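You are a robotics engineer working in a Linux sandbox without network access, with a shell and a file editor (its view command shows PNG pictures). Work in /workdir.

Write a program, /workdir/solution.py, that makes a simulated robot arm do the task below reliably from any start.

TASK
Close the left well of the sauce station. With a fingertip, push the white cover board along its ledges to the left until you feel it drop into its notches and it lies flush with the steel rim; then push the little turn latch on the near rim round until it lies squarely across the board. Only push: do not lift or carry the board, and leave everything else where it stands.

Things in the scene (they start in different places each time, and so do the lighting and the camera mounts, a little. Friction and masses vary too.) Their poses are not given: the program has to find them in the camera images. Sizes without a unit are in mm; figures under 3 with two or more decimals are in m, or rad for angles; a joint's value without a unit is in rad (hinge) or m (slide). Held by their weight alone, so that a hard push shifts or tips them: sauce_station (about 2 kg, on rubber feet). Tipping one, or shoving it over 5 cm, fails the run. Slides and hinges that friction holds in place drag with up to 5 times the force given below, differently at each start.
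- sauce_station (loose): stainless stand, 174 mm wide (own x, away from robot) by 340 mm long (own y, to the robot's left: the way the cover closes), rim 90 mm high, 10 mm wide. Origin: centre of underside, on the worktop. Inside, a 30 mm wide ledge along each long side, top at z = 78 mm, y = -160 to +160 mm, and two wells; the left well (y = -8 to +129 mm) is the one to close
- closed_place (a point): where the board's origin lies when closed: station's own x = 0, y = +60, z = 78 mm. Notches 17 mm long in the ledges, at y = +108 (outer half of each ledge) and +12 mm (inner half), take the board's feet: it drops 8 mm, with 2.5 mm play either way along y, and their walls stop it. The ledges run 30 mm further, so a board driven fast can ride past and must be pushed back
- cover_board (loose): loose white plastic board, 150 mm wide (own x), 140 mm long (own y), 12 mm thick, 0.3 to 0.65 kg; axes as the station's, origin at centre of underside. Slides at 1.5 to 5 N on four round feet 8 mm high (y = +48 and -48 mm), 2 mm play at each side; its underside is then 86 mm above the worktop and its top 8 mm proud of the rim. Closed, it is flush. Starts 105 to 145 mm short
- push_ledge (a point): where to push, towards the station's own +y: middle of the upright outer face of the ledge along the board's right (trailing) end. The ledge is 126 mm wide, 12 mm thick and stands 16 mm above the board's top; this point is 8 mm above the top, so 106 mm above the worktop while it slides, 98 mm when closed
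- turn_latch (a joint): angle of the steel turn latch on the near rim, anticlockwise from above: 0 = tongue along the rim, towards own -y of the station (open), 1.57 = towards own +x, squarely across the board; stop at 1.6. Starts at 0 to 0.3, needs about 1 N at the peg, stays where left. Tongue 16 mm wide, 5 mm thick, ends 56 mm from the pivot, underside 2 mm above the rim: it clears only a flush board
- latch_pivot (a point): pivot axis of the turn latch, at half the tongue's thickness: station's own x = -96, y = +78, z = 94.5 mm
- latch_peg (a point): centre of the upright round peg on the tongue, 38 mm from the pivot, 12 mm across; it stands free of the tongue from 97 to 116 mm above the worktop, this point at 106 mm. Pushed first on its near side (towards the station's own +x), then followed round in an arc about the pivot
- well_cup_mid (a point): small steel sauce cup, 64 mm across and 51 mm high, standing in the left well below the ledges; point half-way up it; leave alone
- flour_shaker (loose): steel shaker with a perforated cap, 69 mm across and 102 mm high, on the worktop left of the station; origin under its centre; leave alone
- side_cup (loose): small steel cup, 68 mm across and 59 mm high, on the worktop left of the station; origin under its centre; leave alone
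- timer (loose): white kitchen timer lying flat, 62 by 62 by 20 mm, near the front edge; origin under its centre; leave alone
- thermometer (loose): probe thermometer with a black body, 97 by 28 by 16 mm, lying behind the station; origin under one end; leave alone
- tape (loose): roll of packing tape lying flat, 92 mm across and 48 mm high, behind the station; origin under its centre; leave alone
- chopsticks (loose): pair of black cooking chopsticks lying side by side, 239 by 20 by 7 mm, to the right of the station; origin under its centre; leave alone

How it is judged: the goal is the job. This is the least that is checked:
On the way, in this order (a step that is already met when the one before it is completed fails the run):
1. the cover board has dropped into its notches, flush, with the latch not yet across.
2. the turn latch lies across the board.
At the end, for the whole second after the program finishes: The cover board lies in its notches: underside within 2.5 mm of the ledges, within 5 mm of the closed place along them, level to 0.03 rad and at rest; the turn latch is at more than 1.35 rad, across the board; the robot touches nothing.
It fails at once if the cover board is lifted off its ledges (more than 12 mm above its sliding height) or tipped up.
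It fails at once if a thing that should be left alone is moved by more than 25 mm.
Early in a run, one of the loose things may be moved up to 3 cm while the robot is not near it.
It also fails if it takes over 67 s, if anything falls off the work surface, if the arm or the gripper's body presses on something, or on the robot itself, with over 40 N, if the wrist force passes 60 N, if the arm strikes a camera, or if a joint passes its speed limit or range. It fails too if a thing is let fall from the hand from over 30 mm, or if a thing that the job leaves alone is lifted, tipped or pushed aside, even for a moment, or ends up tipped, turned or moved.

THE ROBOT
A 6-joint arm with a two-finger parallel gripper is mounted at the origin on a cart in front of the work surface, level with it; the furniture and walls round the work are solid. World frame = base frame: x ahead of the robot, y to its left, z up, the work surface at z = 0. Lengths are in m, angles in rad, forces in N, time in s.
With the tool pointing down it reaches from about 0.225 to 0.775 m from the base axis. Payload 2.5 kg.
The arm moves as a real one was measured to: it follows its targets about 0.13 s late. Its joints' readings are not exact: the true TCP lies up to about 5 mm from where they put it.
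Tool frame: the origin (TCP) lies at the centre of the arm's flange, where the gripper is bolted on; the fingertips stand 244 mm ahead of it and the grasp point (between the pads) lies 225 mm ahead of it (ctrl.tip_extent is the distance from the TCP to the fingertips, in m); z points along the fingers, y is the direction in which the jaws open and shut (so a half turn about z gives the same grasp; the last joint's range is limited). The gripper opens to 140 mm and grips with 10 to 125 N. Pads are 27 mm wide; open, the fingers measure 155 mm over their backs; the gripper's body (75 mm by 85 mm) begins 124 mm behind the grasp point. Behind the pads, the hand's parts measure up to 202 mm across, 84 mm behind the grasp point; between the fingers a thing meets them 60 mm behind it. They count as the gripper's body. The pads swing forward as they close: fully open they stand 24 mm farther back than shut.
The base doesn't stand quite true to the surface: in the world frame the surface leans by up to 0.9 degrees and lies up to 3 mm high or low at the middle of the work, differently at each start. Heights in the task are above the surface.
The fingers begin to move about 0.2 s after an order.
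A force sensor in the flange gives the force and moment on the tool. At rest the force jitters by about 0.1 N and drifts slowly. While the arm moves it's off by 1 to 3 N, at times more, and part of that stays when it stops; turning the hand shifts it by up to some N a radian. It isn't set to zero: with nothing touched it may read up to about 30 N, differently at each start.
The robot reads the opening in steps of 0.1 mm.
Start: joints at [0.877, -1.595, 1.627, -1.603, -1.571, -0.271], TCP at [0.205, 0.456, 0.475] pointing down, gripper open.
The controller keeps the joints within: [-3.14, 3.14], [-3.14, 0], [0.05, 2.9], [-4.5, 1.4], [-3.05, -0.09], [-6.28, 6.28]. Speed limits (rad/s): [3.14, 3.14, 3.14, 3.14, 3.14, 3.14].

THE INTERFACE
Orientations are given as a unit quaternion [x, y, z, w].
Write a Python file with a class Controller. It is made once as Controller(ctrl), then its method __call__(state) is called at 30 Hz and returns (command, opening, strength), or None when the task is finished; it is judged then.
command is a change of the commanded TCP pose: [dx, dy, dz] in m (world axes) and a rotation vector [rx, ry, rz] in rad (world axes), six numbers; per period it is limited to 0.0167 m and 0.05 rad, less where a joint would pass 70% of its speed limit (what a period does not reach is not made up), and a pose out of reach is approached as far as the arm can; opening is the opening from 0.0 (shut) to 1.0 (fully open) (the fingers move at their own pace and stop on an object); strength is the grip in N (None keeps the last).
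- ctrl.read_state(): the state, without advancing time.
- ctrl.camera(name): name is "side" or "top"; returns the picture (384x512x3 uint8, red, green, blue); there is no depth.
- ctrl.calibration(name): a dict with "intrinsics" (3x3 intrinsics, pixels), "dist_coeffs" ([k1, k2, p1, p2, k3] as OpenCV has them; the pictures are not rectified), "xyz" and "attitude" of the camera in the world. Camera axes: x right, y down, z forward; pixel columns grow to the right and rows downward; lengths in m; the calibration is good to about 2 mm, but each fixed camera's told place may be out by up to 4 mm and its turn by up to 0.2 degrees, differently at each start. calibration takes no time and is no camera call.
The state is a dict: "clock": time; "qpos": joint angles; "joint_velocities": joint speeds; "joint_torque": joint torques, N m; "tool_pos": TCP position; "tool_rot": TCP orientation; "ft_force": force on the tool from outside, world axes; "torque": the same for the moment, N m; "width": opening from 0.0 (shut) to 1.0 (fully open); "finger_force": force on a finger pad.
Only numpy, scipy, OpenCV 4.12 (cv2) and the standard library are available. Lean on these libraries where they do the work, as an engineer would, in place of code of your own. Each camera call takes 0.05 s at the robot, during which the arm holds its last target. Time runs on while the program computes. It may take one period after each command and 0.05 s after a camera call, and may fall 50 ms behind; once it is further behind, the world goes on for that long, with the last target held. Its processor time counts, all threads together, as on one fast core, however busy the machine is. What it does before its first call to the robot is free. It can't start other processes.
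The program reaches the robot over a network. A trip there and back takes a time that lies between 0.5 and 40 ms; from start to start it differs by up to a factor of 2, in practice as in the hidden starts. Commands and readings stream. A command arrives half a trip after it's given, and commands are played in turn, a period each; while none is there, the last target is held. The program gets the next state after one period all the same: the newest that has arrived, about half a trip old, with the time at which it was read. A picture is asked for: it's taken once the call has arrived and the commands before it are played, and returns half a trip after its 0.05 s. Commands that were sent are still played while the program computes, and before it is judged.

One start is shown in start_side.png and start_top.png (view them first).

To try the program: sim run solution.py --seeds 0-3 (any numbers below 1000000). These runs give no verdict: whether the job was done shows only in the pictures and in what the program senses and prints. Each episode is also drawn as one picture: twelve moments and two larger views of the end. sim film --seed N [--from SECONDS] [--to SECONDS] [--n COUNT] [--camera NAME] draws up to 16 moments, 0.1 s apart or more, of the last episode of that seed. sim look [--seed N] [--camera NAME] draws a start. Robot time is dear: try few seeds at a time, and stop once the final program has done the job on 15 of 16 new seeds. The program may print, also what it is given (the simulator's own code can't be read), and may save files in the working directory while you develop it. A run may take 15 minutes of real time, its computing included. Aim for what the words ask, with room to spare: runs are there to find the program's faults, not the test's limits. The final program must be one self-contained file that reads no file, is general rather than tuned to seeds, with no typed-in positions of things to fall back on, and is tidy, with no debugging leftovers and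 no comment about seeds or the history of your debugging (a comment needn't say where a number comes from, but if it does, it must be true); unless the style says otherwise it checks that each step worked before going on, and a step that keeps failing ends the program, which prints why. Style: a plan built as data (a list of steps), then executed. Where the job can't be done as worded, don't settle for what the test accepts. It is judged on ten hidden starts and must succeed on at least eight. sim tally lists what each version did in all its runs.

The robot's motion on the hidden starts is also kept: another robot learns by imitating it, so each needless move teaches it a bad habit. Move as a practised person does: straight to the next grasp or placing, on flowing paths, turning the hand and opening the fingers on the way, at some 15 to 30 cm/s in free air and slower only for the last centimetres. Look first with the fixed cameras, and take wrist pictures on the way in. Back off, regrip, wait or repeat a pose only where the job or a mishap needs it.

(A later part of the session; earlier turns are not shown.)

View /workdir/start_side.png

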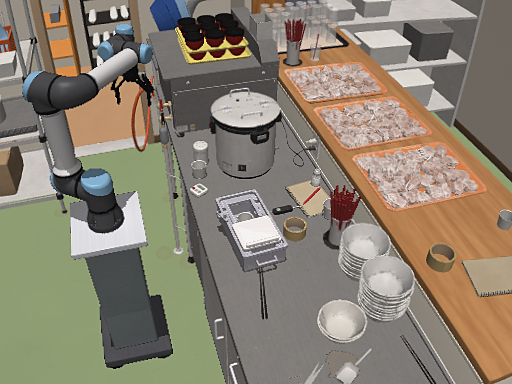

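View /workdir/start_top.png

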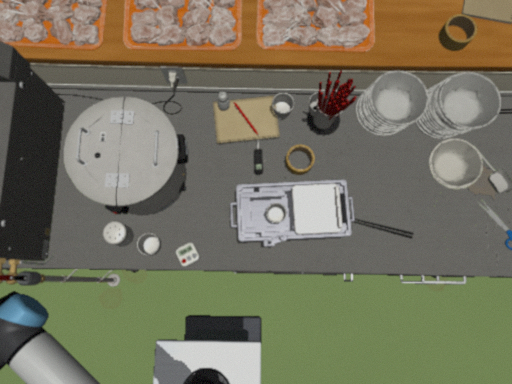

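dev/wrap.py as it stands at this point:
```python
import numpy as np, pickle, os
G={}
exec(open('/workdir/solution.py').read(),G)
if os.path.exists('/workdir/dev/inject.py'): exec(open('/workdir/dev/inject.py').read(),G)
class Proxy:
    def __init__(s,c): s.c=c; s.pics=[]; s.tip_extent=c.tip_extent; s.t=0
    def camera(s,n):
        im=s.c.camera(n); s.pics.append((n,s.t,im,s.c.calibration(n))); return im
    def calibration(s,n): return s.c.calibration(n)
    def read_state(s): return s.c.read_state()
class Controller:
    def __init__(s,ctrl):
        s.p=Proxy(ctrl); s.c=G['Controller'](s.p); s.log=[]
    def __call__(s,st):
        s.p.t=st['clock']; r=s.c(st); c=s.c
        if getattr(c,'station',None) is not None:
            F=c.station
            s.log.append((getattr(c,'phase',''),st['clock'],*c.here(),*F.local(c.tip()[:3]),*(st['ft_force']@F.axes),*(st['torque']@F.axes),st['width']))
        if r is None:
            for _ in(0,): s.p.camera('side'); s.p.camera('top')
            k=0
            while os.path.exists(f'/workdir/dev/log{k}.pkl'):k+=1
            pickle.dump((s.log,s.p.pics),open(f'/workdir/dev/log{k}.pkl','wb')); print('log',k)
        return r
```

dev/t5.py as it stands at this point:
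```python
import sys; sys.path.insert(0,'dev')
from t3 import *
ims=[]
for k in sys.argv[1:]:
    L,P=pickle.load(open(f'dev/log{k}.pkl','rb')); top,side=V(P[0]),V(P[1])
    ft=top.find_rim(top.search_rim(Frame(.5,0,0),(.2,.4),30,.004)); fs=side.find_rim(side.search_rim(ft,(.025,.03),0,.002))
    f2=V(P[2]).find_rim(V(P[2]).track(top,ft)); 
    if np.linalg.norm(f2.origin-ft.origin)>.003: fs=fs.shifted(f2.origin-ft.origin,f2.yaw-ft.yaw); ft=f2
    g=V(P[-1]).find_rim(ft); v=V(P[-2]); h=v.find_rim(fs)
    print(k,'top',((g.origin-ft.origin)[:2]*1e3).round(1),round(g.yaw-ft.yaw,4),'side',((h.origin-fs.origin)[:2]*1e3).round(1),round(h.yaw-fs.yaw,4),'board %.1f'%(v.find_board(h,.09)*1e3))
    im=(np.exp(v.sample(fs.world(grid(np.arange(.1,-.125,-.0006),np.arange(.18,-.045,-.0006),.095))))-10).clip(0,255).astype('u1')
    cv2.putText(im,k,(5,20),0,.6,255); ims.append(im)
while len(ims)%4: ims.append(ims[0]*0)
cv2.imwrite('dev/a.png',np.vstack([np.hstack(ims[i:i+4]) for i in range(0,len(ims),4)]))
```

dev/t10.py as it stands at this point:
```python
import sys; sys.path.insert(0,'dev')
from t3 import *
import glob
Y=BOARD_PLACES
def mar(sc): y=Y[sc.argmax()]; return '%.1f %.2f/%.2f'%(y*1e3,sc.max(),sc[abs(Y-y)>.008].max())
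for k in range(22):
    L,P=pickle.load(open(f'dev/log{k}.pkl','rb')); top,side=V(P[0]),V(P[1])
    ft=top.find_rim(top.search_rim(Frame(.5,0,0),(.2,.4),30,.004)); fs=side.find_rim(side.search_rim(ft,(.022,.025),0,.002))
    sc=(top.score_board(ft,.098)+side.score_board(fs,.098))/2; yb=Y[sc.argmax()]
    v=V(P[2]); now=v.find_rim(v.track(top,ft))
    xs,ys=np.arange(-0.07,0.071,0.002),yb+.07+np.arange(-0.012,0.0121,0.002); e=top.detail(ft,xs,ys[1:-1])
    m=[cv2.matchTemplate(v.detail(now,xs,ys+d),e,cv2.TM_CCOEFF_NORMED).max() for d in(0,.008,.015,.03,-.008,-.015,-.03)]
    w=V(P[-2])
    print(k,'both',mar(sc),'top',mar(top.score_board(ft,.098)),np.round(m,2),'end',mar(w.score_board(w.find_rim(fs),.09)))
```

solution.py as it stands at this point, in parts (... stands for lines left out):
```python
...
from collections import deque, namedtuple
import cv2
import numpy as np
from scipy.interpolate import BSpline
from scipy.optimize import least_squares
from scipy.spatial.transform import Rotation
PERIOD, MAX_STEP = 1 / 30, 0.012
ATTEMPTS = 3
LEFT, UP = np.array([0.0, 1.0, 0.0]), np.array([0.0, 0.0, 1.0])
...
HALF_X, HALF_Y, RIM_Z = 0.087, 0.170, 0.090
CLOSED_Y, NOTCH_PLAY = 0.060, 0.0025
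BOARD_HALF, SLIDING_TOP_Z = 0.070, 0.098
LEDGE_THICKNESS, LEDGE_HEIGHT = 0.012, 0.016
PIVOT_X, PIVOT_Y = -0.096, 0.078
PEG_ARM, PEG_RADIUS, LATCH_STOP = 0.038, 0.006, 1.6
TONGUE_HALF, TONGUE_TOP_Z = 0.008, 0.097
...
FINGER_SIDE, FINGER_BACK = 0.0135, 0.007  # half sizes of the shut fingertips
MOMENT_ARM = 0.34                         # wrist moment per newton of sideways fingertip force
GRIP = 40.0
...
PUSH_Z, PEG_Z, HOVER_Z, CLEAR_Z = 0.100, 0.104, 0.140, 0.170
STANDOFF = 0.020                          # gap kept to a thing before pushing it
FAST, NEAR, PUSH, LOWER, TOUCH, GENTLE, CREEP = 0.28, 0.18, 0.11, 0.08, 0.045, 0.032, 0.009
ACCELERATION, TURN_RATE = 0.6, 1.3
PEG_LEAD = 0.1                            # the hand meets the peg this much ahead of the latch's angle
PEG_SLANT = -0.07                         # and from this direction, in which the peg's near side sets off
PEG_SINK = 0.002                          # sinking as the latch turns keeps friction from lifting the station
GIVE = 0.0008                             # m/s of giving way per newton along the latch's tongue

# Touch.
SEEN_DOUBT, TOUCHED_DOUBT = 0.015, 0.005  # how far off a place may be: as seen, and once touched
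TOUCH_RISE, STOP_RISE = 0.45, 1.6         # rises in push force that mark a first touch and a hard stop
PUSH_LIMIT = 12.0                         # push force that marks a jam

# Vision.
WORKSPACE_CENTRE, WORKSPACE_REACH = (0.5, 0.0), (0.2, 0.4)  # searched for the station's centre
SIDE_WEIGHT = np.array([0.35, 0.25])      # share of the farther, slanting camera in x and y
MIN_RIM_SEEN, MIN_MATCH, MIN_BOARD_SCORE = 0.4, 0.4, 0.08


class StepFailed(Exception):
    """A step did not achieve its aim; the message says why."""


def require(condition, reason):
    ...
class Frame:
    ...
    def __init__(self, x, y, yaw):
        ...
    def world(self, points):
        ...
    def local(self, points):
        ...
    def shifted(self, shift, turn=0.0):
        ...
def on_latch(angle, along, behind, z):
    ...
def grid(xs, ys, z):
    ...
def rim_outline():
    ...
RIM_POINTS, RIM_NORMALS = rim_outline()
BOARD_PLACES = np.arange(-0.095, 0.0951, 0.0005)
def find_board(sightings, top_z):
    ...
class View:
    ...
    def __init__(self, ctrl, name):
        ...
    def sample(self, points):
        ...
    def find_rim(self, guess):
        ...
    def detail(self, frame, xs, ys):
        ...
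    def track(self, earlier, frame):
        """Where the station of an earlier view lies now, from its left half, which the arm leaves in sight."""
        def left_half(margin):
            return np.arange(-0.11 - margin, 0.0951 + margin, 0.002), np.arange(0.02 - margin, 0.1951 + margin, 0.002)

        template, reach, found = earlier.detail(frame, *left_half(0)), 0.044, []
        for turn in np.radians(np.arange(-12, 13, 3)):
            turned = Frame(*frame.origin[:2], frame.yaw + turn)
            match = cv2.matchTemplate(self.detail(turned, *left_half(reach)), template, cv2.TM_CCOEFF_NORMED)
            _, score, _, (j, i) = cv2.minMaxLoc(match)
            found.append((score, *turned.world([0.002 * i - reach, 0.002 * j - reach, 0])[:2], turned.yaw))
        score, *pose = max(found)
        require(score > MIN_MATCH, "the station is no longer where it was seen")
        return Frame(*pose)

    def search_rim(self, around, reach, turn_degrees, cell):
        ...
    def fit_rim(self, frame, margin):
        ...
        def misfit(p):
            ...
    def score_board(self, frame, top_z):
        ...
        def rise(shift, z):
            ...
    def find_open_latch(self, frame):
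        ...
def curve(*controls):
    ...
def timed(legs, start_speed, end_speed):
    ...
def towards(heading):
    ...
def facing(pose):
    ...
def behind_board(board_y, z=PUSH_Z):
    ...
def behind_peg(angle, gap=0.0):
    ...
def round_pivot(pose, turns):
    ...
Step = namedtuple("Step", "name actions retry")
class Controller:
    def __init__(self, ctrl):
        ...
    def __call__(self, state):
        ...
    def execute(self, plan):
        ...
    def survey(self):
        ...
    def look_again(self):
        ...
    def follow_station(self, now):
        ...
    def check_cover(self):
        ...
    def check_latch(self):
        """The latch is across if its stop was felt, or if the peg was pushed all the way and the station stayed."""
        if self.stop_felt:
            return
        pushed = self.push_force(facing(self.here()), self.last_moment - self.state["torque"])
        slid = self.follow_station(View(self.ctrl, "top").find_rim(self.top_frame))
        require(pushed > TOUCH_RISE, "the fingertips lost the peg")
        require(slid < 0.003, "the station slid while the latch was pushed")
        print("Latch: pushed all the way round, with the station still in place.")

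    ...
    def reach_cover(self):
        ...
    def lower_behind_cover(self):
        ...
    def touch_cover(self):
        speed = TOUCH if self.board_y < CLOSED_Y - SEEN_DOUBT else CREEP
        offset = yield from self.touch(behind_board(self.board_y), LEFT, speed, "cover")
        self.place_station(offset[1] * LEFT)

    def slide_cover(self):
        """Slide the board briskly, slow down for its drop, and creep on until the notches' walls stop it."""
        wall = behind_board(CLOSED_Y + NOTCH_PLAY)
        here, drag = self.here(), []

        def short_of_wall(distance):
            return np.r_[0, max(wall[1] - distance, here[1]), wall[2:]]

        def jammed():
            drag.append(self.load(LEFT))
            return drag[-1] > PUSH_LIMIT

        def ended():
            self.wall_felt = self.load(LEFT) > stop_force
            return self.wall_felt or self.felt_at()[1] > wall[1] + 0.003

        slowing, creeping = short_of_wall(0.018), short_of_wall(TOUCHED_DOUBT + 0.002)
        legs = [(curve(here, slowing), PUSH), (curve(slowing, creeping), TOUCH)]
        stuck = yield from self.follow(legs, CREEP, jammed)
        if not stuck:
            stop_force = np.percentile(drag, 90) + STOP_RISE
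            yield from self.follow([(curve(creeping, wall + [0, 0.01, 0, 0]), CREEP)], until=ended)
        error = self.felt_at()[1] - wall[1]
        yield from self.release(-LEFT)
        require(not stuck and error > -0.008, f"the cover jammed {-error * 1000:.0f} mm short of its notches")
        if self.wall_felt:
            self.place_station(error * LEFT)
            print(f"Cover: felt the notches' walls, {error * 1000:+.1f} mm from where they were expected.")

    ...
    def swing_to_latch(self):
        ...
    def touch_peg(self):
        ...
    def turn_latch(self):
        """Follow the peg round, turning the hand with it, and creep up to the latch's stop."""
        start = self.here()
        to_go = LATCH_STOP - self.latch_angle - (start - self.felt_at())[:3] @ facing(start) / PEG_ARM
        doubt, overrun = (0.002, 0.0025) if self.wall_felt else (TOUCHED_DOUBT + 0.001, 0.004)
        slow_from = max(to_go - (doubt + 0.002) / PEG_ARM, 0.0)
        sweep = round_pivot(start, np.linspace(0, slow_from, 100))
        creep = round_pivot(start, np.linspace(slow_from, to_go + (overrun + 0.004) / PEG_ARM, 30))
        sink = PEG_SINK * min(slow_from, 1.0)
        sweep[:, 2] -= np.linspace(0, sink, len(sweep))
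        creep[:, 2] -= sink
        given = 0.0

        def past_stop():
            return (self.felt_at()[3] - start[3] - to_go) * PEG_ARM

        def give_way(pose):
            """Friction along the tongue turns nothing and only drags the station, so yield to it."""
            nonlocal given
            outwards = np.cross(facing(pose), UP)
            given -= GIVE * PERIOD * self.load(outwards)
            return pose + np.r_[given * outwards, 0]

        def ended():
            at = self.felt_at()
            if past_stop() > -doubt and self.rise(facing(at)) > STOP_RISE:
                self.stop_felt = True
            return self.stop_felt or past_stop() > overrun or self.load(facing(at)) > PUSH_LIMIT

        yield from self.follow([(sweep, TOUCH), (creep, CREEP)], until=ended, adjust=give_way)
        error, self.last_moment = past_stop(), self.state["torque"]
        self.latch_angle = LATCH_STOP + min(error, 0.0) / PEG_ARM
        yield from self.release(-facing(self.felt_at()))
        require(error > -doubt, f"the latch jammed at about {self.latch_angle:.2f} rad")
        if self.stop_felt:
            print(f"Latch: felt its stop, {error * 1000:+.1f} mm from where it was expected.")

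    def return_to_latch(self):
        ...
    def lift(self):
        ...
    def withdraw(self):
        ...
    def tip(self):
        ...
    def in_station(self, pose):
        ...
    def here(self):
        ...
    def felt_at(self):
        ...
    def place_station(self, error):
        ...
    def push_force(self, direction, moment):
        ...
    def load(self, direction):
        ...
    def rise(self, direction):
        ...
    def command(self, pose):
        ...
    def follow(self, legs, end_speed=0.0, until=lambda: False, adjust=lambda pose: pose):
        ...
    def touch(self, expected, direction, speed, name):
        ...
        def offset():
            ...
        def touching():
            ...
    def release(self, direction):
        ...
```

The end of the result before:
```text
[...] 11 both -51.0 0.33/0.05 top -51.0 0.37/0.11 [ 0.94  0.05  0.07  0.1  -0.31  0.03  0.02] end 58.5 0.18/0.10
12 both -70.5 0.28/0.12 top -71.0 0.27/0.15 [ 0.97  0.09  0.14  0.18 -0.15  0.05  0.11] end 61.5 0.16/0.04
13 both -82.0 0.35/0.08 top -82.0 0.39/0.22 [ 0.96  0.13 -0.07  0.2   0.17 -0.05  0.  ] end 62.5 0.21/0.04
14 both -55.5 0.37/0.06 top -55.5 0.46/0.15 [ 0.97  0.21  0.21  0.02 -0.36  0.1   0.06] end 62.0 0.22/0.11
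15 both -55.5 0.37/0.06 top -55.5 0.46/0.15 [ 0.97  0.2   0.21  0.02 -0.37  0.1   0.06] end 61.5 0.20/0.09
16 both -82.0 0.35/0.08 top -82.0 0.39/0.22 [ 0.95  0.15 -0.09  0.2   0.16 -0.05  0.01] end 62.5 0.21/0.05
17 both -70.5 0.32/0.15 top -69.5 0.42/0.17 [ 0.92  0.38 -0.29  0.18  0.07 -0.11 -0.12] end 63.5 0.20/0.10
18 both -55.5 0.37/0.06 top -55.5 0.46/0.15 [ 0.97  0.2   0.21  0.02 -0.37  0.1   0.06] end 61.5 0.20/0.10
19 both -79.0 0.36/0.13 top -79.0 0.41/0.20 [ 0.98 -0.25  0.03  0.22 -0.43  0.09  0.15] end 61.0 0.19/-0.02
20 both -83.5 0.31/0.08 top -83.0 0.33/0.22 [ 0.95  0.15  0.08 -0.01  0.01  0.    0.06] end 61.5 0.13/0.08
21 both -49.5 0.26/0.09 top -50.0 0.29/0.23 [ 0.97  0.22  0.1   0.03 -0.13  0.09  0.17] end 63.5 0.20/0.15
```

```bash
cd /workdir; sed -i 's/MIN_BOARD_SCORE = 0.4, 0.4, 0.08/MIN_BOARD_SCORE = 0.4, 0.65, 0.08/' solution.py
cat > dev/inject.py <<'E'
_l=Controller.load; _done=set()
def load(s,d):
    p=s.felt_at()
    if 'a' not in _done and p[0]>-.01 and p[1]>-.08: _done.add('a'); return 20
    if 'b' not in _done and p[3]>.9 and d@facing(p)>.9: _done.add('b'); return 20
    return _l(s,d)
Controller.load=load
E
sim run dev/wrap.py --seeds 8 | grep -v drawn
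cat > dev/inject.py <<'E'
STOP_RISE=50
_View=View; _n=[0]
class View(_View):
    def __init__(s,c,n):
        super().__init__(c,n); _n[0]+=1
        if _n[0]<=2: s.cal=dict(s.cal); s.cal['xyz']=s.cal['xyz']+np.array([-.02,.022,0])
_c=Controller.check_latch; _d=[]
def chk(s):
    _c(s)
    if not _d: _d.append(1); raise StepFailed('injected')
Controller.check_latch=chk
E
sim run dev/wrap.py --seeds 9 | grep -v drawn; rm dev/inject.py; python3 dev/t5.py 22; python3 dev/t10.py >/dev/null
```

```text
seed 8: ran (23.45 s, 0.23 s of it while the program computed)
  peaks (forces smoothed over 0.04 s; joint_speed as a share of its limit): {'wrist_N': 7.47, 'joint_speed': 0.33}
  printed:
    Attempt 1 to close the cover failed: the cover jammed 58 mm short of its notches.
    Cover: felt the notches' walls, -1.7 mm from where they were expected.
    Attempt 1 to turn the latch failed: the latch jammed at about 0.93 rad.
    Latch: felt its stop, +1.1 mm from where it was expected.
    Done: the cover lies in its notches and the latch is across it.
    log 22
1 run
seed 9: ran (24.22 s, 0.17 s of it while the program computed)
  peaks (forces smoothed over 0.04 s; joint_speed as a share of its limit): {'wrist_N': 8.64, 'joint_speed': 0.33}
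  printed:
    The station has moved by 30 mm; following it.
    Cover: seen +2.0 mm from its closed place.
    The station has moved by 6 mm; following it.
    Attempt 1 to turn the latch failed: the station slid while the latch was pushed.
    The station has moved by 5 mm; following it.
    Attempt 2 to turn the latch failed: the station slid while the latch was pushed.
    The station has moved by 5 mm; following it.
    Attempt 3 to turn the latch failed: the station slid while the latch was pushed.
    Stopped: could not turn the latch.
    log 23
1 run
Traceback (most recent call last):
  File "/workdir/dev/t5.py", line 10, in <module>
    print(k,'top',((g.origin-ft.origin)[:2]*1e3).round(1),round(g.yaw-ft.yaw,4),'side',((h.origin-fs.origin)[:2]*1e3).round(1),round(h.yaw-fs.yaw,4),'board %.1f'%(v.find_board(h,.09)*1e3))
                                                                                                                                                                   ^^^^^^^^^^^^
AttributeError: 'View' object has no attribute 'find_board'
```

```bash
cd /workdir; cat > dev/edit7.py <<'E'
s=open('solution.py').read()
def rep(a,b):
    global s
    assert s.count(a)==1,a; s=s.replace(a,b)
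rep('require(slid < 0.003, "the station slid while the latch was pushed")','require(slid < LATCH_OVERRUN + 0.003, "the station slid while the latch was pushed")')
rep('print("Latch: pushed all the way round, with the station still in place.")','print(f"Latch: pushed all the way round; the station gave {slid * 1000:.1f} mm.")')
rep("doubt, overrun = (0.002, 0.0025) if self.wall_felt else (TOUCHED_DOUBT + 0.001, 0.004)","doubt = FELT_DOUBT if self.wall_felt else TOUCHED_DOUBT")
rep("(overrun + 0.004)","(LATCH_OVERRUN + 0.004)")
rep("past_stop() > overrun or","past_stop() > LATCH_OVERRUN or")
rep("self.place_station(offset[1] * LEFT)","self.place_station((offset[1] - TOUCH_DEPTH) * LEFT)")
rep("> wall[1] + 0.003","> wall[1] + COVER_OVERRUN")
rep("short_of_wall(0.018), short_of_wall(TOUCHED_DOUBT + 0.002)","short_of_wall(0.017), short_of_wall(TOUCHED_DOUBT + 0.0005)")
rep("error > -0.008","error > -TOUCHED_DOUBT - 0.002")
rep('''SEEN_DOUBT, TOUCHED_DOUBT = 0.015, 0.005  # how far off a place may be: as seen, and once touched
''','''SEEN_DOUBT = 0.015                        # how far off a place may be: as the cameras give it,
TOUCHED_DOUBT, FELT_DOUBT = 0.005, 0.002  # once the cover is touched, and once its stop is felt
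TOUCH_DEPTH = 0.0018                      # the cover has moved about this far when the touch is noticed
COVER_OVERRUN, LATCH_OVERRUN = 0.004, 0.0025  # farthest push past a stop that is not felt
''')
rep('''        def left_half(margin):
            return np.arange(-0.11 - margin, 0.0951 + margin, 0.002), np.arange(0.02 - margin, 0.1951 + margin, 0.002)
''','''        def left_half(margin):
            return [np.arange(low - margin, high + margin, 0.002) for low, high in ((-0.11, 0.095), (0.02, 0.195))]
''')
open('solution.py','w').write(s)
E
python3 dev/edit7.py; sed -i "s/v.find_board(h,.09)/find_board([(v,h)],.09)/" dev/t5.py
cat > dev/inject.py <<'E'
STOP_RISE=50
E
sim run dev/wrap.py --seeds 9 | grep -v drawn; rm dev/inject.py; python3 dev/t5.py 22 24; awk 'length>120' solution.py; sed -n '1,58p;/^# -* the job/,$p' solution.py
```

```text
seed 9: ran (14.49 s, 0.18 s of it while the program computed)
  peaks (forces smoothed over 0.04 s; joint_speed as a share of its limit): {'wrist_N': 8.64, 'joint_speed': 0.33}
  printed:
    Cover: seen +1.5 mm from its closed place.
    The station has moved by 5 mm; following it.
    Latch: pushed all the way round; the station gave 5.3 mm.
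    Done: the cover lies in its notches and the latch is across it.
    log 24
1 run
22 top [0. 0.] -0.0 side [ 0.  -0.1] -0.0003 board 61.0
24 top [0.1 4.7] -0.0015 side [-0.1  4.5] -0.0004 board 62.0
        require(not stuck and error > -TOUCHED_DOUBT - 0.002, f"the cover jammed {-error * 1000:.0f} mm short of its notches")
"""Close the sauce station's left well: slide the cover into its notches, then turn the latch.

The station is found by fitting its rim in both fixed cameras, and placed more exactly by touch:
along y on the cover, along x on the latch's peg. Both pushes are made with the shut fingertips.
A fingertip pose is (x, y, z, heading), where the heading is that of the jaws' axis; paths are laid
out in the station's own frame. Units: m, rad, s, N.
"""
from collections import deque, namedtuple

import cv2
import numpy as np
from scipy.interpolate import BSpline
from scipy.optimize import least_squares
from scipy.spatial.transform import Rotation

PERIOD, MAX_STEP = 1 / 30, 0.012
ATTEMPTS = 3
LEFT, UP = np.array([0.0, 1.0, 0.0]), np.array([0.0, 0.0, 1.0])

# The station, in its own frame.
HALF_X, HALF_Y, RIM_Z = 0.087, 0.170, 0.090
CLOSED_Y, NOTCH_PLAY = 0.060, 0.0025
BOARD_HALF, SLIDING_TOP_Z = 0.070, 0.098
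LEDGE_THICKNESS, LEDGE_HEIGHT = 0.012, 0.016
PIVOT_X, PIVOT_Y = -0.096, 0.078
PEG_ARM, PEG_RADIUS, LATCH_STOP = 0.038, 0.006, 1.6
TONGUE_HALF, TONGUE_TOP_Z = 0.008, 0.097

# The hand.
FINGER_SIDE, FINGER_BACK = 0.0135, 0.007  # half sizes of the shut fingertips
MOMENT_ARM = 0.34                         # wrist moment per newton of sideways fingertip force
GRIP = 40.0

# Motion.
PUSH_Z, PEG_Z, HOVER_Z, CLEAR_Z = 0.100, 0.104, 0.140, 0.170
STANDOFF = 0.020                          # gap kept to a thing before pushing it
FAST, NEAR, PUSH, LOWER, TOUCH, GENTLE, CREEP = 0.28, 0.18, 0.11, 0.08, 0.045, 0.032, 0.009
ACCELERATION, TURN_RATE = 0.6, 1.3
PEG_LEAD = 0.1                            # the hand meets the peg this much ahead of the latch's angle
PEG_SLANT = -0.07                         # and from this direction, in which the peg's near side sets off
PEG_SINK = 0.002                          # sinking as the latch turns keeps friction from lifting the station
GIVE = 0.0008                             # m/s of giving way per newton along the latch's tongue

# Touch.
SEEN_DOUBT = 0.015                        # how far off a place may be: as the cameras give it,
TOUCHED_DOUBT, FELT_DOUBT = 0.005, 0.002  # once the cover is touched, and once its stop is felt
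TOUCH_DEPTH = 0.0018                      # the cover has moved about this far when the touch is noticed
COVER_OVERRUN, LATCH_OVERRUN = 0.004, 0.0025  # farthest push past a stop that is not felt
TOUCH_RISE, STOP_RISE = 0.45, 1.6         # rises in push force that mark a first touch and a hard stop
PUSH_LIMIT = 12.0                         # push force that marks a jam

# Vision.
WORKSPACE_CENTRE, WORKSPACE_REACH = (0.5, 0.0), (0.2, 0.4)  # searched for the station's centre
SIDE_WEIGHT = np.array([0.35, 0.25])      # share of the farther, slanting camera in x and y
MIN_RIM_SEEN, MIN_MATCH, MIN_BOARD_SCORE = 0.4, 0.65, 0.08


class StepFailed(Exception):
# ---------------------------------------------------------------- the job

# A step is a list of actions that ends in a check, and the list to run instead if that has failed.
Step = namedtuple("Step", "name actions retry")


class Controller:
    def __init__(self, ctrl):
        self.ctrl = ctrl
        self.state = ctrl.read_state()
        self.home = self.tip()
        self.target = self.tip()  # commanded fingertip pose, in the world
        self.speed = 0.0
        self.station = None       # the station's frame for the arm
        self.top_view = None      # the unobstructed top picture
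        self.top_frame = None     # the station's frame as each camera sees it
        self.side_frame = None
        self.board_y = None
        self.latch_angle = None
        self.wall_felt = False    # whether the cover was felt against its notches' walls
        self.peg_found = False    # whether the station has been placed along x by touch
        self.stop_felt = False    # whether the latch was felt against its stop
        self.moments = deque([self.state["torque"]], maxlen=6)  # the latest wrist moments
        self.free_moment = None   # wrist moment just before the latest touch
        self.last_moment = None   # wrist moment at the end of the latch's turn

        push_cover = [self.lower_behind_cover, self.touch_cover, self.slide_cover, self.swing_to_latch,
                      self.check_cover]
        push_latch = [self.touch_peg, self.turn_latch, self.lift, self.check_latch]
        plan = [
            Step("find the station", [self.survey], retry=[self.survey]),
            Step("close the cover", [self.reach_cover, self.look_again, *push_cover],
                 retry=[self.withdraw, self.survey, self.reach_cover, *push_cover]),
            Step("turn the latch", push_latch, retry=[self.return_to_latch, *push_latch]),
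        ]
        self.commands = self.execute(plan)

    def __call__(self, state):
        self.state = state
        self.moments.append(state["torque"])
        command = next(self.commands, None)
        return None if command is None else (command, 0.0, GRIP)

    def execute(self, plan):
        """Run the plan. Actions that move are generators of commands; those that only look return None."""
        for step in plan:
            for attempt in range(ATTEMPTS):
                try:
                    for action in step.retry if attempt else step.actions:
                        yield from action() or ()
                    break
                except StepFailed as failure:
                    print(f"Attempt {attempt + 1} to {step.name} failed: {failure}.")
            else:
                print(f"Stopped: could not {step.name}.")
                return
        print("Done: the cover lies in its notches and the latch is across it.")

    # ---- looking

    def survey(self):
        """Find the station and the board with the arm out of the way."""
        top, side = View(self.ctrl, "top"), View(self.ctrl, "side")
        self.top_view = top
        self.top_frame = top.find_rim(top.search_rim(Frame(*WORKSPACE_CENTRE, 0), WORKSPACE_REACH, 30, 0.004))
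        sightings = [(top, self.top_frame)]
        try:
            sightings.append((side, side.find_rim(side.search_rim(self.top_frame, (0.022, 0.025), 0, 0.002))))
        except StepFailed as failure:
            print(f"Going by the top camera alone: {failure}.")
        self.side_frame = sightings[-1][1]
        self.station = self.top_frame.shifted(SIDE_WEIGHT * (self.side_frame.origin - self.top_frame.origin)[:2])
        self.board_y = find_board(sightings, SLIDING_TOP_Z)
        self.latch_angle = top.find_open_latch(self.top_frame)

    def look_again(self):
        """Follow the station if it was moved while the arm was on its way, and make sure the board was not."""
        top = View(self.ctrl, "top")
        now = top.find_rim(top.track(self.top_view, self.top_frame))
        xs, ys = np.arange(-0.07, 0.071, 0.002), self.board_y + BOARD_HALF + np.arange(-0.012, 0.0121, 0.002)
        edge = self.top_view.detail(self.top_frame, xs, ys[1:-1])
        match = cv2.matchTemplate(top.detail(now, xs, ys), edge, cv2.TM_CCOEFF_NORMED).max()
        require(match > MIN_MATCH, "the cover board is no longer where it was seen")
        self.follow_station(now)

    def follow_station(self, now):
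        """Move every frame along with the top camera's; the result is how far the station went."""
        shift, turn = now.origin - self.top_frame.origin, now.yaw - self.top_frame.yaw
        self.top_frame = now
        self.station = self.station.shifted(shift, turn)
        self.side_frame = self.side_frame.shifted(shift, turn)
        distance = np.linalg.norm(shift)
        if distance > 0.003:
            print(f"The station has moved by {distance * 1000:.0f} mm; following it.")
        return distance

    def check_cover(self):
        """The cover is home if the notches' walls were felt; failing that, look from the side.

        From that slant, a board that has not dropped seems about 8 mm further on than it is.
        """
        if self.wall_felt:
            return
        side = View(self.ctrl, "side")
        frame = side.find_rim(side.search_rim(self.side_frame, (0.01, 0.01), 0, 0.002))
        off = find_board([(side, frame)], RIM_Z) - CLOSED_Y
        require(abs(off) < NOTCH_PLAY + 0.003, f"the cover is seen {off * 1000:+.0f} mm from its closed place")
        print(f"Cover: seen {off * 1000:+.1f} mm from its closed place.")

    def check_latch(self):
        """The latch is across if its stop was felt, or if the peg was pushed all the way and the station stayed."""
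        if self.stop_felt:
            return
        pushed = self.push_force(facing(self.here()), self.last_moment - self.state["torque"])
        slid = self.follow_station(View(self.ctrl, "top").find_rim(self.top_frame))
        require(pushed > TOUCH_RISE, "the fingertips lost the peg")
        require(slid < LATCH_OVERRUN + 0.003, "the station slid while the latch was pushed")
        print(f"Latch: pushed all the way round; the station gave {slid * 1000:.1f} mm.")

    # ---- the cover

    def reach_cover(self):
        require(self.board_y < CLOSED_Y + 0.008, "the cover lies past its notches")
        hover = behind_board(self.board_y - STANDOFF, HOVER_Z)
        yield from self.follow([(curve(self.here(), hover + [0, 0, 0.07, 0], hover), FAST)], TOUCH)

    def lower_behind_cover(self):
        above, low = (behind_board(self.board_y - STANDOFF, z) for z in (HOVER_Z - 0.01, PUSH_Z))
        path = curve(self.here(), above, above, low, low, low + [0, 0.004, 0, 0])
        limit = self.state["ft_force"][2] + PUSH_LIMIT
        landed = yield from self.follow([(path, LOWER)], TOUCH, lambda: self.state["ft_force"][2] > limit)
        if landed:
            yield from self.release(UP)
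        require(not landed, "the fingertips came down on something")

    def touch_cover(self):
        speed = TOUCH if self.board_y < CLOSED_Y - SEEN_DOUBT else CREEP
        offset = yield from self.touch(behind_board(self.board_y), LEFT, speed, "cover")
        self.place_station((offset[1] - TOUCH_DEPTH) * LEFT)

    def slide_cover(self):
        """Slide the board briskly, slow down for its drop, and creep on until the notches' walls stop it."""
        wall = behind_board(CLOSED_Y + NOTCH_PLAY)
        here, drag = self.here(), []

        def short_of_wall(distance):
            return np.r_[0, max(wall[1] - distance, here[1]), wall[2:]]

        def jammed():
            drag.append(self.load(LEFT))
            return drag[-1] > PUSH_LIMIT

        def ended():
            self.wall_felt = self.load(LEFT) > stop_force
            return self.wall_felt or self.felt_at()[1] > wall[1] + COVER_OVERRUN

        slowing, creeping = short_of_wall(0.017), short_of_wall(TOUCHED_DOUBT + 0.0005)
        legs = [(curve(here, slowing), PUSH), (curve(slowing, creeping), TOUCH)]
        stuck = yield from self.follow(legs, CREEP, jammed)
        if not stuck:
            stop_force = np.percentile(drag, 90) + STOP_RISE
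            yield from self.follow([(curve(creeping, wall + [0, 0.01, 0, 0]), CREEP)], until=ended)
        error = self.felt_at()[1] - wall[1]
        yield from self.release(-LEFT)
        require(not stuck and error > -TOUCHED_DOUBT - 0.002, f"the cover jammed {-error * 1000:.0f} mm short of its notches")
        if self.wall_felt:
            self.place_station(error * LEFT)
            print(f"Cover: felt the notches' walls, {error * 1000:+.1f} mm from where they were expected.")

    # ---- the latch

    def swing_to_latch(self):
        """Round the ledge's near end and the tongue's tip, to the near side of the peg."""
        here = self.here()
        wide, ready = (behind_peg(self.latch_angle, STANDOFF + extra) for extra in (0.008, -0.002))
        path = curve(here, here - [0, 0.012, 0, 0], [-0.05, -0.038, 0.115, 0], [wide[0], -0.02, 0.115, wide[3]],
                     wide, ready)
        yield from self.follow([(path, NEAR)], GENTLE)

    def touch_peg(self):
        """The first touch places the pivot, the latch's angle being known; a later one gives the angle."""
        pose = behind_peg(self.latch_angle)
        speed = GENTLE if self.latch_angle < LATCH_STOP - SEEN_DOUBT / PEG_ARM else CREEP
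        offset = yield from self.touch(pose, towards(self.latch_angle + PEG_SLANT), speed, "latch's peg")
        error = offset @ facing(pose)
        if self.peg_found:
            self.latch_angle += error / PEG_ARM
        else:
            self.place_station([error / facing(pose)[0], 0, 0])
            self.peg_found = True

    def turn_latch(self):
        """Follow the peg round, turning the hand with it, and creep up to the latch's stop."""
        start = self.here()
        to_go = LATCH_STOP - self.latch_angle - (start - self.felt_at())[:3] @ facing(start) / PEG_ARM
        doubt = FELT_DOUBT if self.wall_felt else TOUCHED_DOUBT
        slow_from = max(to_go - (doubt + 0.002) / PEG_ARM, 0.0)
        sweep = round_pivot(start, np.linspace(0, slow_from, 100))
        creep = round_pivot(start, np.linspace(slow_from, to_go + (LATCH_OVERRUN + 0.004) / PEG_ARM, 30))
        sink = PEG_SINK * min(slow_from, 1.0)
        sweep[:, 2] -= np.linspace(0, sink, len(sweep))
        creep[:, 2] -= sink
        given = 0.0

        def past_stop():
            return (self.felt_at()[3] - start[3] - to_go) * PEG_ARM

        def give_way(pose):
            """Friction along the tongue turns nothing and only drags the station, so yield to it."""
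            nonlocal given
            outwards = np.cross(facing(pose), UP)
            given -= GIVE * PERIOD * self.load(outwards)
            return pose + np.r_[given * outwards, 0]

        def ended():
            at = self.felt_at()
            if past_stop() > -doubt and self.rise(facing(at)) > STOP_RISE:
                self.stop_felt = True
            return self.stop_felt or past_stop() > LATCH_OVERRUN or self.load(facing(at)) > PUSH_LIMIT

        yield from self.follow([(sweep, TOUCH), (creep, CREEP)], until=ended, adjust=give_way)
        error, self.last_moment = past_stop(), self.state["torque"]
        self.latch_angle = LATCH_STOP + min(error, 0.0) / PEG_ARM
        yield from self.release(-facing(self.felt_at()))
        require(error > -doubt, f"the latch jammed at about {self.latch_angle:.2f} rad")
        if self.stop_felt:
            print(f"Latch: felt its stop, {error * 1000:+.1f} mm from where it was expected.")

    def return_to_latch(self):
        here, ready = self.here(), behind_peg(self.latch_angle, STANDOFF)
        up, over = (np.r_[pose[:2], HOVER_Z, pose[3]] for pose in (here, ready))
        yield from self.follow([(curve(here, up, over, over, ready), LOWER)])

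    # ---- getting clear

    def lift(self):
        """Ease off the peg and rise."""
        here = self.here()
        eased = here - 0.005 * np.r_[facing(here), 0]
        yield from self.follow([(curve(here, eased, np.r_[eased[:2], CLEAR_Z, eased[3]]), NEAR)])
        require(self.felt_at()[2] > HOVER_Z, "the hand did not come clear")

    def withdraw(self):
        """Go back to the starting pose, from which both cameras see the station."""
        here = self.here()
        above = np.r_[here[:2], CLEAR_Z + 0.03, here[3]]
        yield from self.follow([(curve(here, above, above, self.in_station(self.home)), FAST)])

    # ---- the arm

    def tip(self):
        """Measured fingertip pose in the world."""
        axes = Rotation.from_quat(self.state["tool_rot"]).as_matrix()
        return np.r_[self.state["tool_pos"] + axes[:, 2] * self.ctrl.tip_extent,
                     np.arctan2(axes[1, 1], axes[0, 1])]

    def in_station(self, pose):
        return np.r_[self.station.local(pose[:3]), pose[3] - self.station.yaw]

    def here(self):
        return self.in_station(self.target)

    def felt_at(self):
        return self.in_station(self.tip())

    def place_station(self, error):
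        """Correct the station's place by an error found by touch, given in its own axes."""
        self.station = self.station.shifted(self.station.axes @ error)

    def push_force(self, direction, moment):
        """Level fingertip force along a direction, from a change of wrist moment (less noisy than the force)."""
        moment = moment @ self.station.axes
        return (moment[1] * direction[0] - moment[0] * direction[1]) / MOMENT_ARM

    def load(self, direction):
        return self.push_force(direction, self.moments[-1] - self.free_moment)

    def rise(self, direction):
        return self.push_force(direction, self.moments[-1] - self.moments[0])

    def command(self, pose):
        """The command that moves the target to a pose in the station's frame."""
        target = np.r_[self.station.world(pose[:3]), pose[3] + self.station.yaw]
        change, self.target = target - self.target, target
        self.speed = np.linalg.norm(change[:3]) / PERIOD
        return np.r_[change[:3], 0, 0, change[3]]

    def follow(self, legs, end_speed=0.0, until=lambda: False, adjust=lambda pose: pose):
        """Move along the legs; the result is True if the condition cut the move short."""
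        for pose in timed(legs, self.speed, end_speed):
            if until():
                return True
            yield self.command(adjust(pose))
        return False

    def touch(self, expected, direction, speed, name):
        """Advance until something is touched; the result is the offset of that place from the expected one."""
        def offset():
            return (self.felt_at() - expected)[:3]

        def touching():
            return offset() @ direction > -SEEN_DOUBT and self.rise(direction) > TOUCH_RISE

        path = curve(self.here(), expected + np.r_[(SEEN_DOUBT + 0.008) * direction, 0])
        touched = yield from self.follow([(path, speed)], until=touching)
        require(touched, f"the {name} was not felt")
        self.free_moment = self.moments[0]
        return offset()

    def release(self, direction):
        """Take the load off at once: the target runs ahead of the arm, so put it just behind the fingertips."""
        here = self.here()
        eased = np.r_[self.felt_at()[:3] + 0.003 * direction, here[3]]
        for pose in np.linspace(here, eased, 2 + int(np.linalg.norm(eased - here) / MAX_STEP))[1:]:
            yield self.command(pose)
        self.speed = 0.0
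```

```bash
cd /workdir; python3 - <<'E'
s=open('solution.py').read()
a='''        require(not stuck and error > -TOUCHED_DOUBT - 0.002, f"the cover jammed {-error * 1000:.0f} mm short of its notches")'''
assert a in s
s=s.replace(a,'''        require(not stuck and error > -TOUCHED_DOUBT - 0.002,
                f"the cover jammed {-error * 1000:.0f} mm short of its notches")''')
open('solution.py','w').write(s)
E
sim run solution.py --seeds 200-207 | grep -v -e drawn -e printed; sim tally | tail -1
```

```text
seed 200: ran (13.41 s, 0.15 s of it while the program computed)
  peaks (forces smoothed over 0.04 s; joint_speed as a share of its limit): {'wrist_N': 6.99, 'joint_speed': 0.33}
    Cover: felt the notches' walls, +1.4 mm from where they were expected.
    Latch: felt its stop, +1.1 mm from where it was expected.
    Done: the cover lies in its notches and the latch is across it.
seed 201: ran (12.97 s, 0.14 s of it while the program computed)
  peaks (forces smoothed over 0.04 s; joint_speed as a share of its limit): {'wrist_N': 4.73, 'joint_speed': 0.33}
    Cover: felt the notches' walls, -1.5 mm from where they were expected.
    Latch: felt its stop, -0.2 mm from where it was expected.
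    Done: the cover lies in its notches and the latch is across it.
seed 202: ran (12.82 s, 0.07 s of it while the program computed)
  peaks (forces smoothed over 0.04 s; joint_speed as a share of its limit): {'wrist_N': 8.0, 'joint_speed': 0.32}
    Cover: felt the notches' walls, -0.9 mm from where they were expected.
    Latch: felt its stop, +1.1 mm from where it was expected.
    Done: the cover lies in its notches and the latch is across it.
seed 203: ran (12.82 s, 0.15 s of it while the program computed)
  peaks (forces smoothed over 0.04 s; joint_speed as a share of its limit): {'wrist_N': 7.72, 'joint_speed': 0.33}
    Cover: felt the notches' walls, -0.7 mm from where they were expected.
    Latch: felt its stop, +1.2 mm from where it was expected.
    Done: the cover lies in its notches and the latch is across it.
seed 204: ran (13.24 s, 0.15 s of it while the program computed)
  peaks (forces smoothed over 0.04 s; joint_speed as a share of its limit): {'wrist_N': 6.57, 'joint_speed': 0.33}
    Cover: felt the notches' walls, -0.1 mm from where they were expected.
    Latch: felt its stop, +0.2 mm from where it was expected.
    Done: the cover lies in its notches and the latch is across it.
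seed 205: ran (13.54 s, 0.19 s of it while the program computed)
  peaks (forces smoothed over 0.04 s; joint_speed as a share of its limit): {'wrist_N': 5.59, 'joint_speed': 0.33}
    Cover: felt the notches' walls, +0.6 mm from where they were expected.
    Latch: felt its stop, +0.6 mm from where it was expected.
    Done: the cover lies in its notches and the latch is across it.
seed 206: ran (13.48 s, 0.13 s of it while the program computed)
  peaks (forces smoothed over 0.04 s; joint_speed as a share of its limit): {'wrist_N': 6.03, 'joint_speed': 0.33}
    Cover: felt the notches' walls, +3.4 mm from where they were expected.
    Latch: felt its stop, +0.8 mm from where it was expected.
    Done: the cover lies in its notches and the latch is across it.
seed 207: ran (13.34 s, 0.17 s of it while the program computed)
  peaks (forces smoothed over 0.04 s; joint_speed as a share of its limit): {'wrist_N': 6.5, 'joint_speed': 0.33}
    Cover: felt the notches' walls, +1.2 mm from where they were expected.
    Latch: felt its stop, +1.0 mm from where it was expected.
    Done: the cover lies in its notches and the latch is across it.
8 run
version 4, solution.py as it stands: 8 runs, on seeds 200-207; peak wrist force 8 N, highest fall 2 mm, largest shift of a thing to be left alone 0 mm
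```

```bash
cd /workdir; sim run solution.py --seeds 208-215 | grep -v -e drawn -e printed; sim tally | tail -1; python3 - <<'E'
import cv2,glob,numpy as np
ims=[]
for s in range(200,216):
    f=sorted(glob.glob(f'pics/film_*_{s}.png'))[-1]; a=cv2.imread(f)[675:,600:]
    c=cv2.resize(a[185:305,235:355],None,fx=3.4,fy=3.4,interpolation=cv2.INTER_CUBIC); cv2.putText(c,str(s),(5,20),0,.6,(0,255,255),2); ims.append(c)
cv2.imwrite('dev/a.png',np.vstack([np.hstack(ims[i:i+4]) for i in range(0,16,4)]))
E
```

View /workdir/dev/a.png

```text
seed 208: ran (13.04 s, 0.15 s of it while the program computed)
  peaks (forces smoothed over 0.04 s; joint_speed as a share of its limit): {'wrist_N': 7.29, 'joint_speed': 0.33}
    Cover: felt the notches' walls, -0.2 mm from where they were expected.
    Latch: felt its stop, +0.6 mm from where it was expected.
    Done: the cover lies in its notches and the latch is across it.
seed 209: ran (13.05 s, 0.15 s of it while the program computed)
  peaks (forces smoothed over 0.04 s; joint_speed as a share of its limit): {'wrist_N': 5.38, 'joint_speed': 0.34}
    Cover: felt the notches' walls, +0.2 mm from where they were expected.
    Latch: felt its stop, +0.5 mm from where it was expected.
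    Done: the cover lies in its notches and the latch is across it.
seed 210: ran (12.9 s, 0.15 s of it while the program computed)
  peaks (forces smoothed over 0.04 s; joint_speed as a share of its limit): {'wrist_N': 5.21, 'joint_speed': 0.33}
    Cover: felt the notches' walls, -1.0 mm from where they were expected.
    Latch: felt its stop, +0.8 mm from where it was expected.
    Done: the cover lies in its notches and the latch is across it.
seed 211: ran (13.07 s, 0.16 s of it while the program computed)
  peaks (forces smoothed over 0.04 s; joint_speed as a share of its limit): {'wrist_N': 6.2, 'joint_speed': 0.33}
    Cover: felt the notches' walls, +1.8 mm from where they were expected.
    Latch: felt its stop, +0.5 mm from where it was expected.
    Done: the cover lies in its notches and the latch is across it.
seed 212: ran (13.27 s, 0.16 s of it while the program computed)
  peaks (forces smoothed over 0.04 s; joint_speed as a share of its limit): {'wrist_N': 5.25, 'joint_speed': 0.32}
    Cover: felt the notches' walls, +1.0 mm from where they were expected.
    Latch: felt its stop, +0.6 mm from where it was expected.
    Done: the cover lies in its notches and the latch is across it.
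seed 213: ran (13.07 s, 0.17 s of it while the program computed)
  peaks (forces smoothed over 0.04 s; joint_speed as a share of its limit): {'wrist_N': 5.31, 'joint_speed': 0.33}
    Cover: felt the notches' walls, +0.1 mm from where they were expected.
    Latch: felt its stop, +0.5 mm from where it was expected.
    Done: the cover lies in its notches and the latch is across it.
seed 214: ran (12.78 s, 0.14 s of it while the program computed)
  peaks (forces smoothed over 0.04 s; joint_speed as a share of its limit): {'wrist_N': 7.49, 'joint_speed': 0.32}
    Cover: felt the notches' walls, +0.1 mm from where they were expected.
    Latch: felt its stop, +0.8 mm from where it was expected.
    Done: the cover lies in its notches and the latch is across it.
seed 215: ran (13.47 s, 0.14 s of it while the program computed)
  peaks (forces smoothed over 0.04 s; joint_speed as a share of its limit): {'wrist_N': 7.66, 'joint_speed': 0.33}
    Cover: felt the notches' walls, -0.5 mm from where they were expected.
    Latch: felt its stop, +1.0 mm from where it was expected.
    Done: the cover lies in its notches and the latch is across it.
8 run
version 4, solution.py as it stands: 16 runs, on seeds 200-215; peak wrist force 8 N, highest fall 2 mm, largest shift of a thing to be left alone 0 mm
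```

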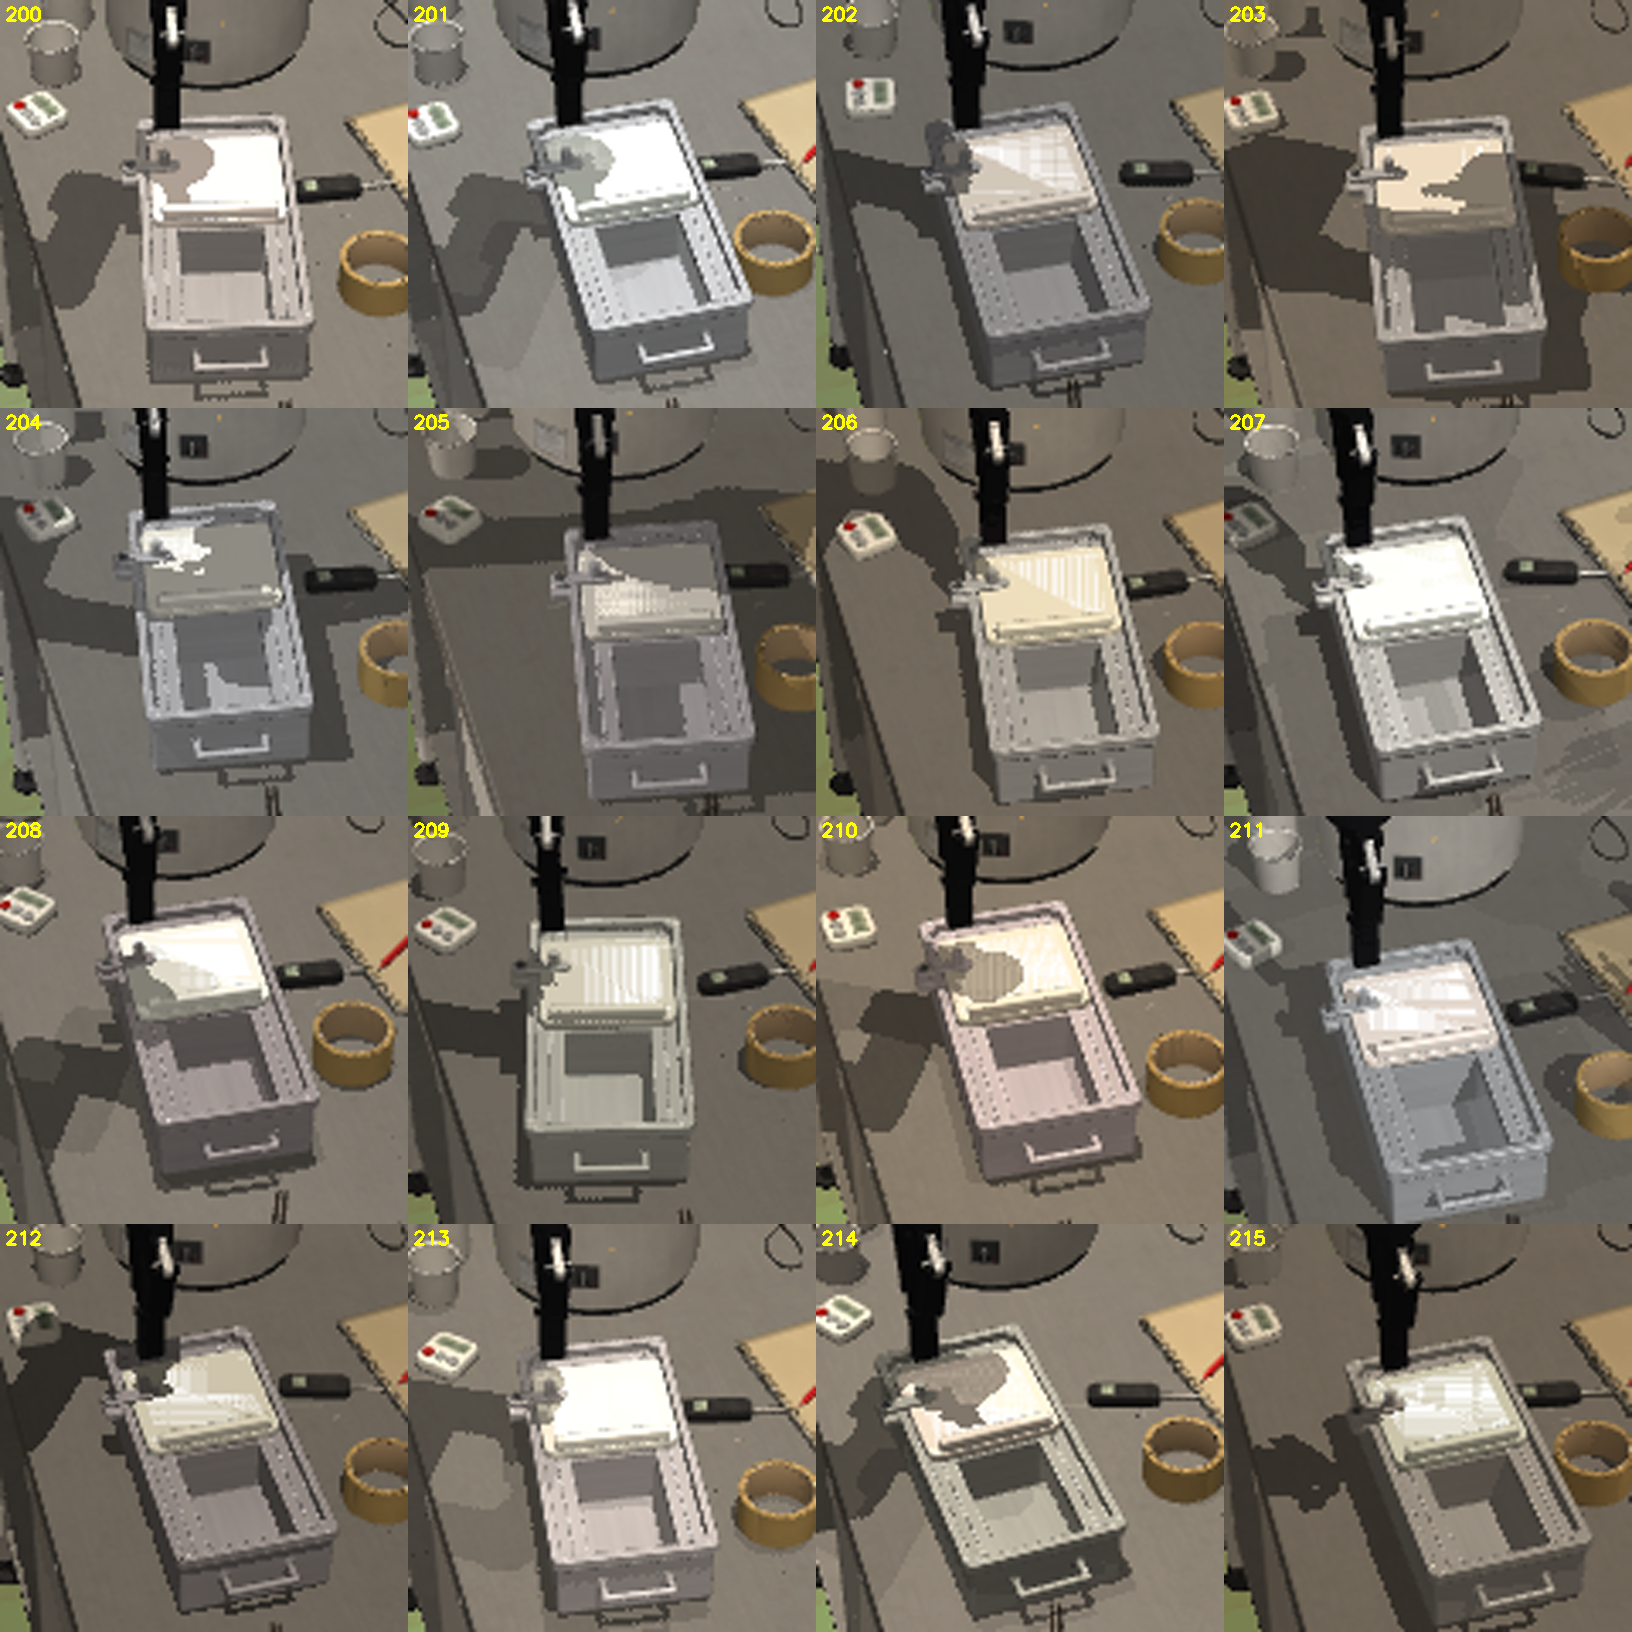

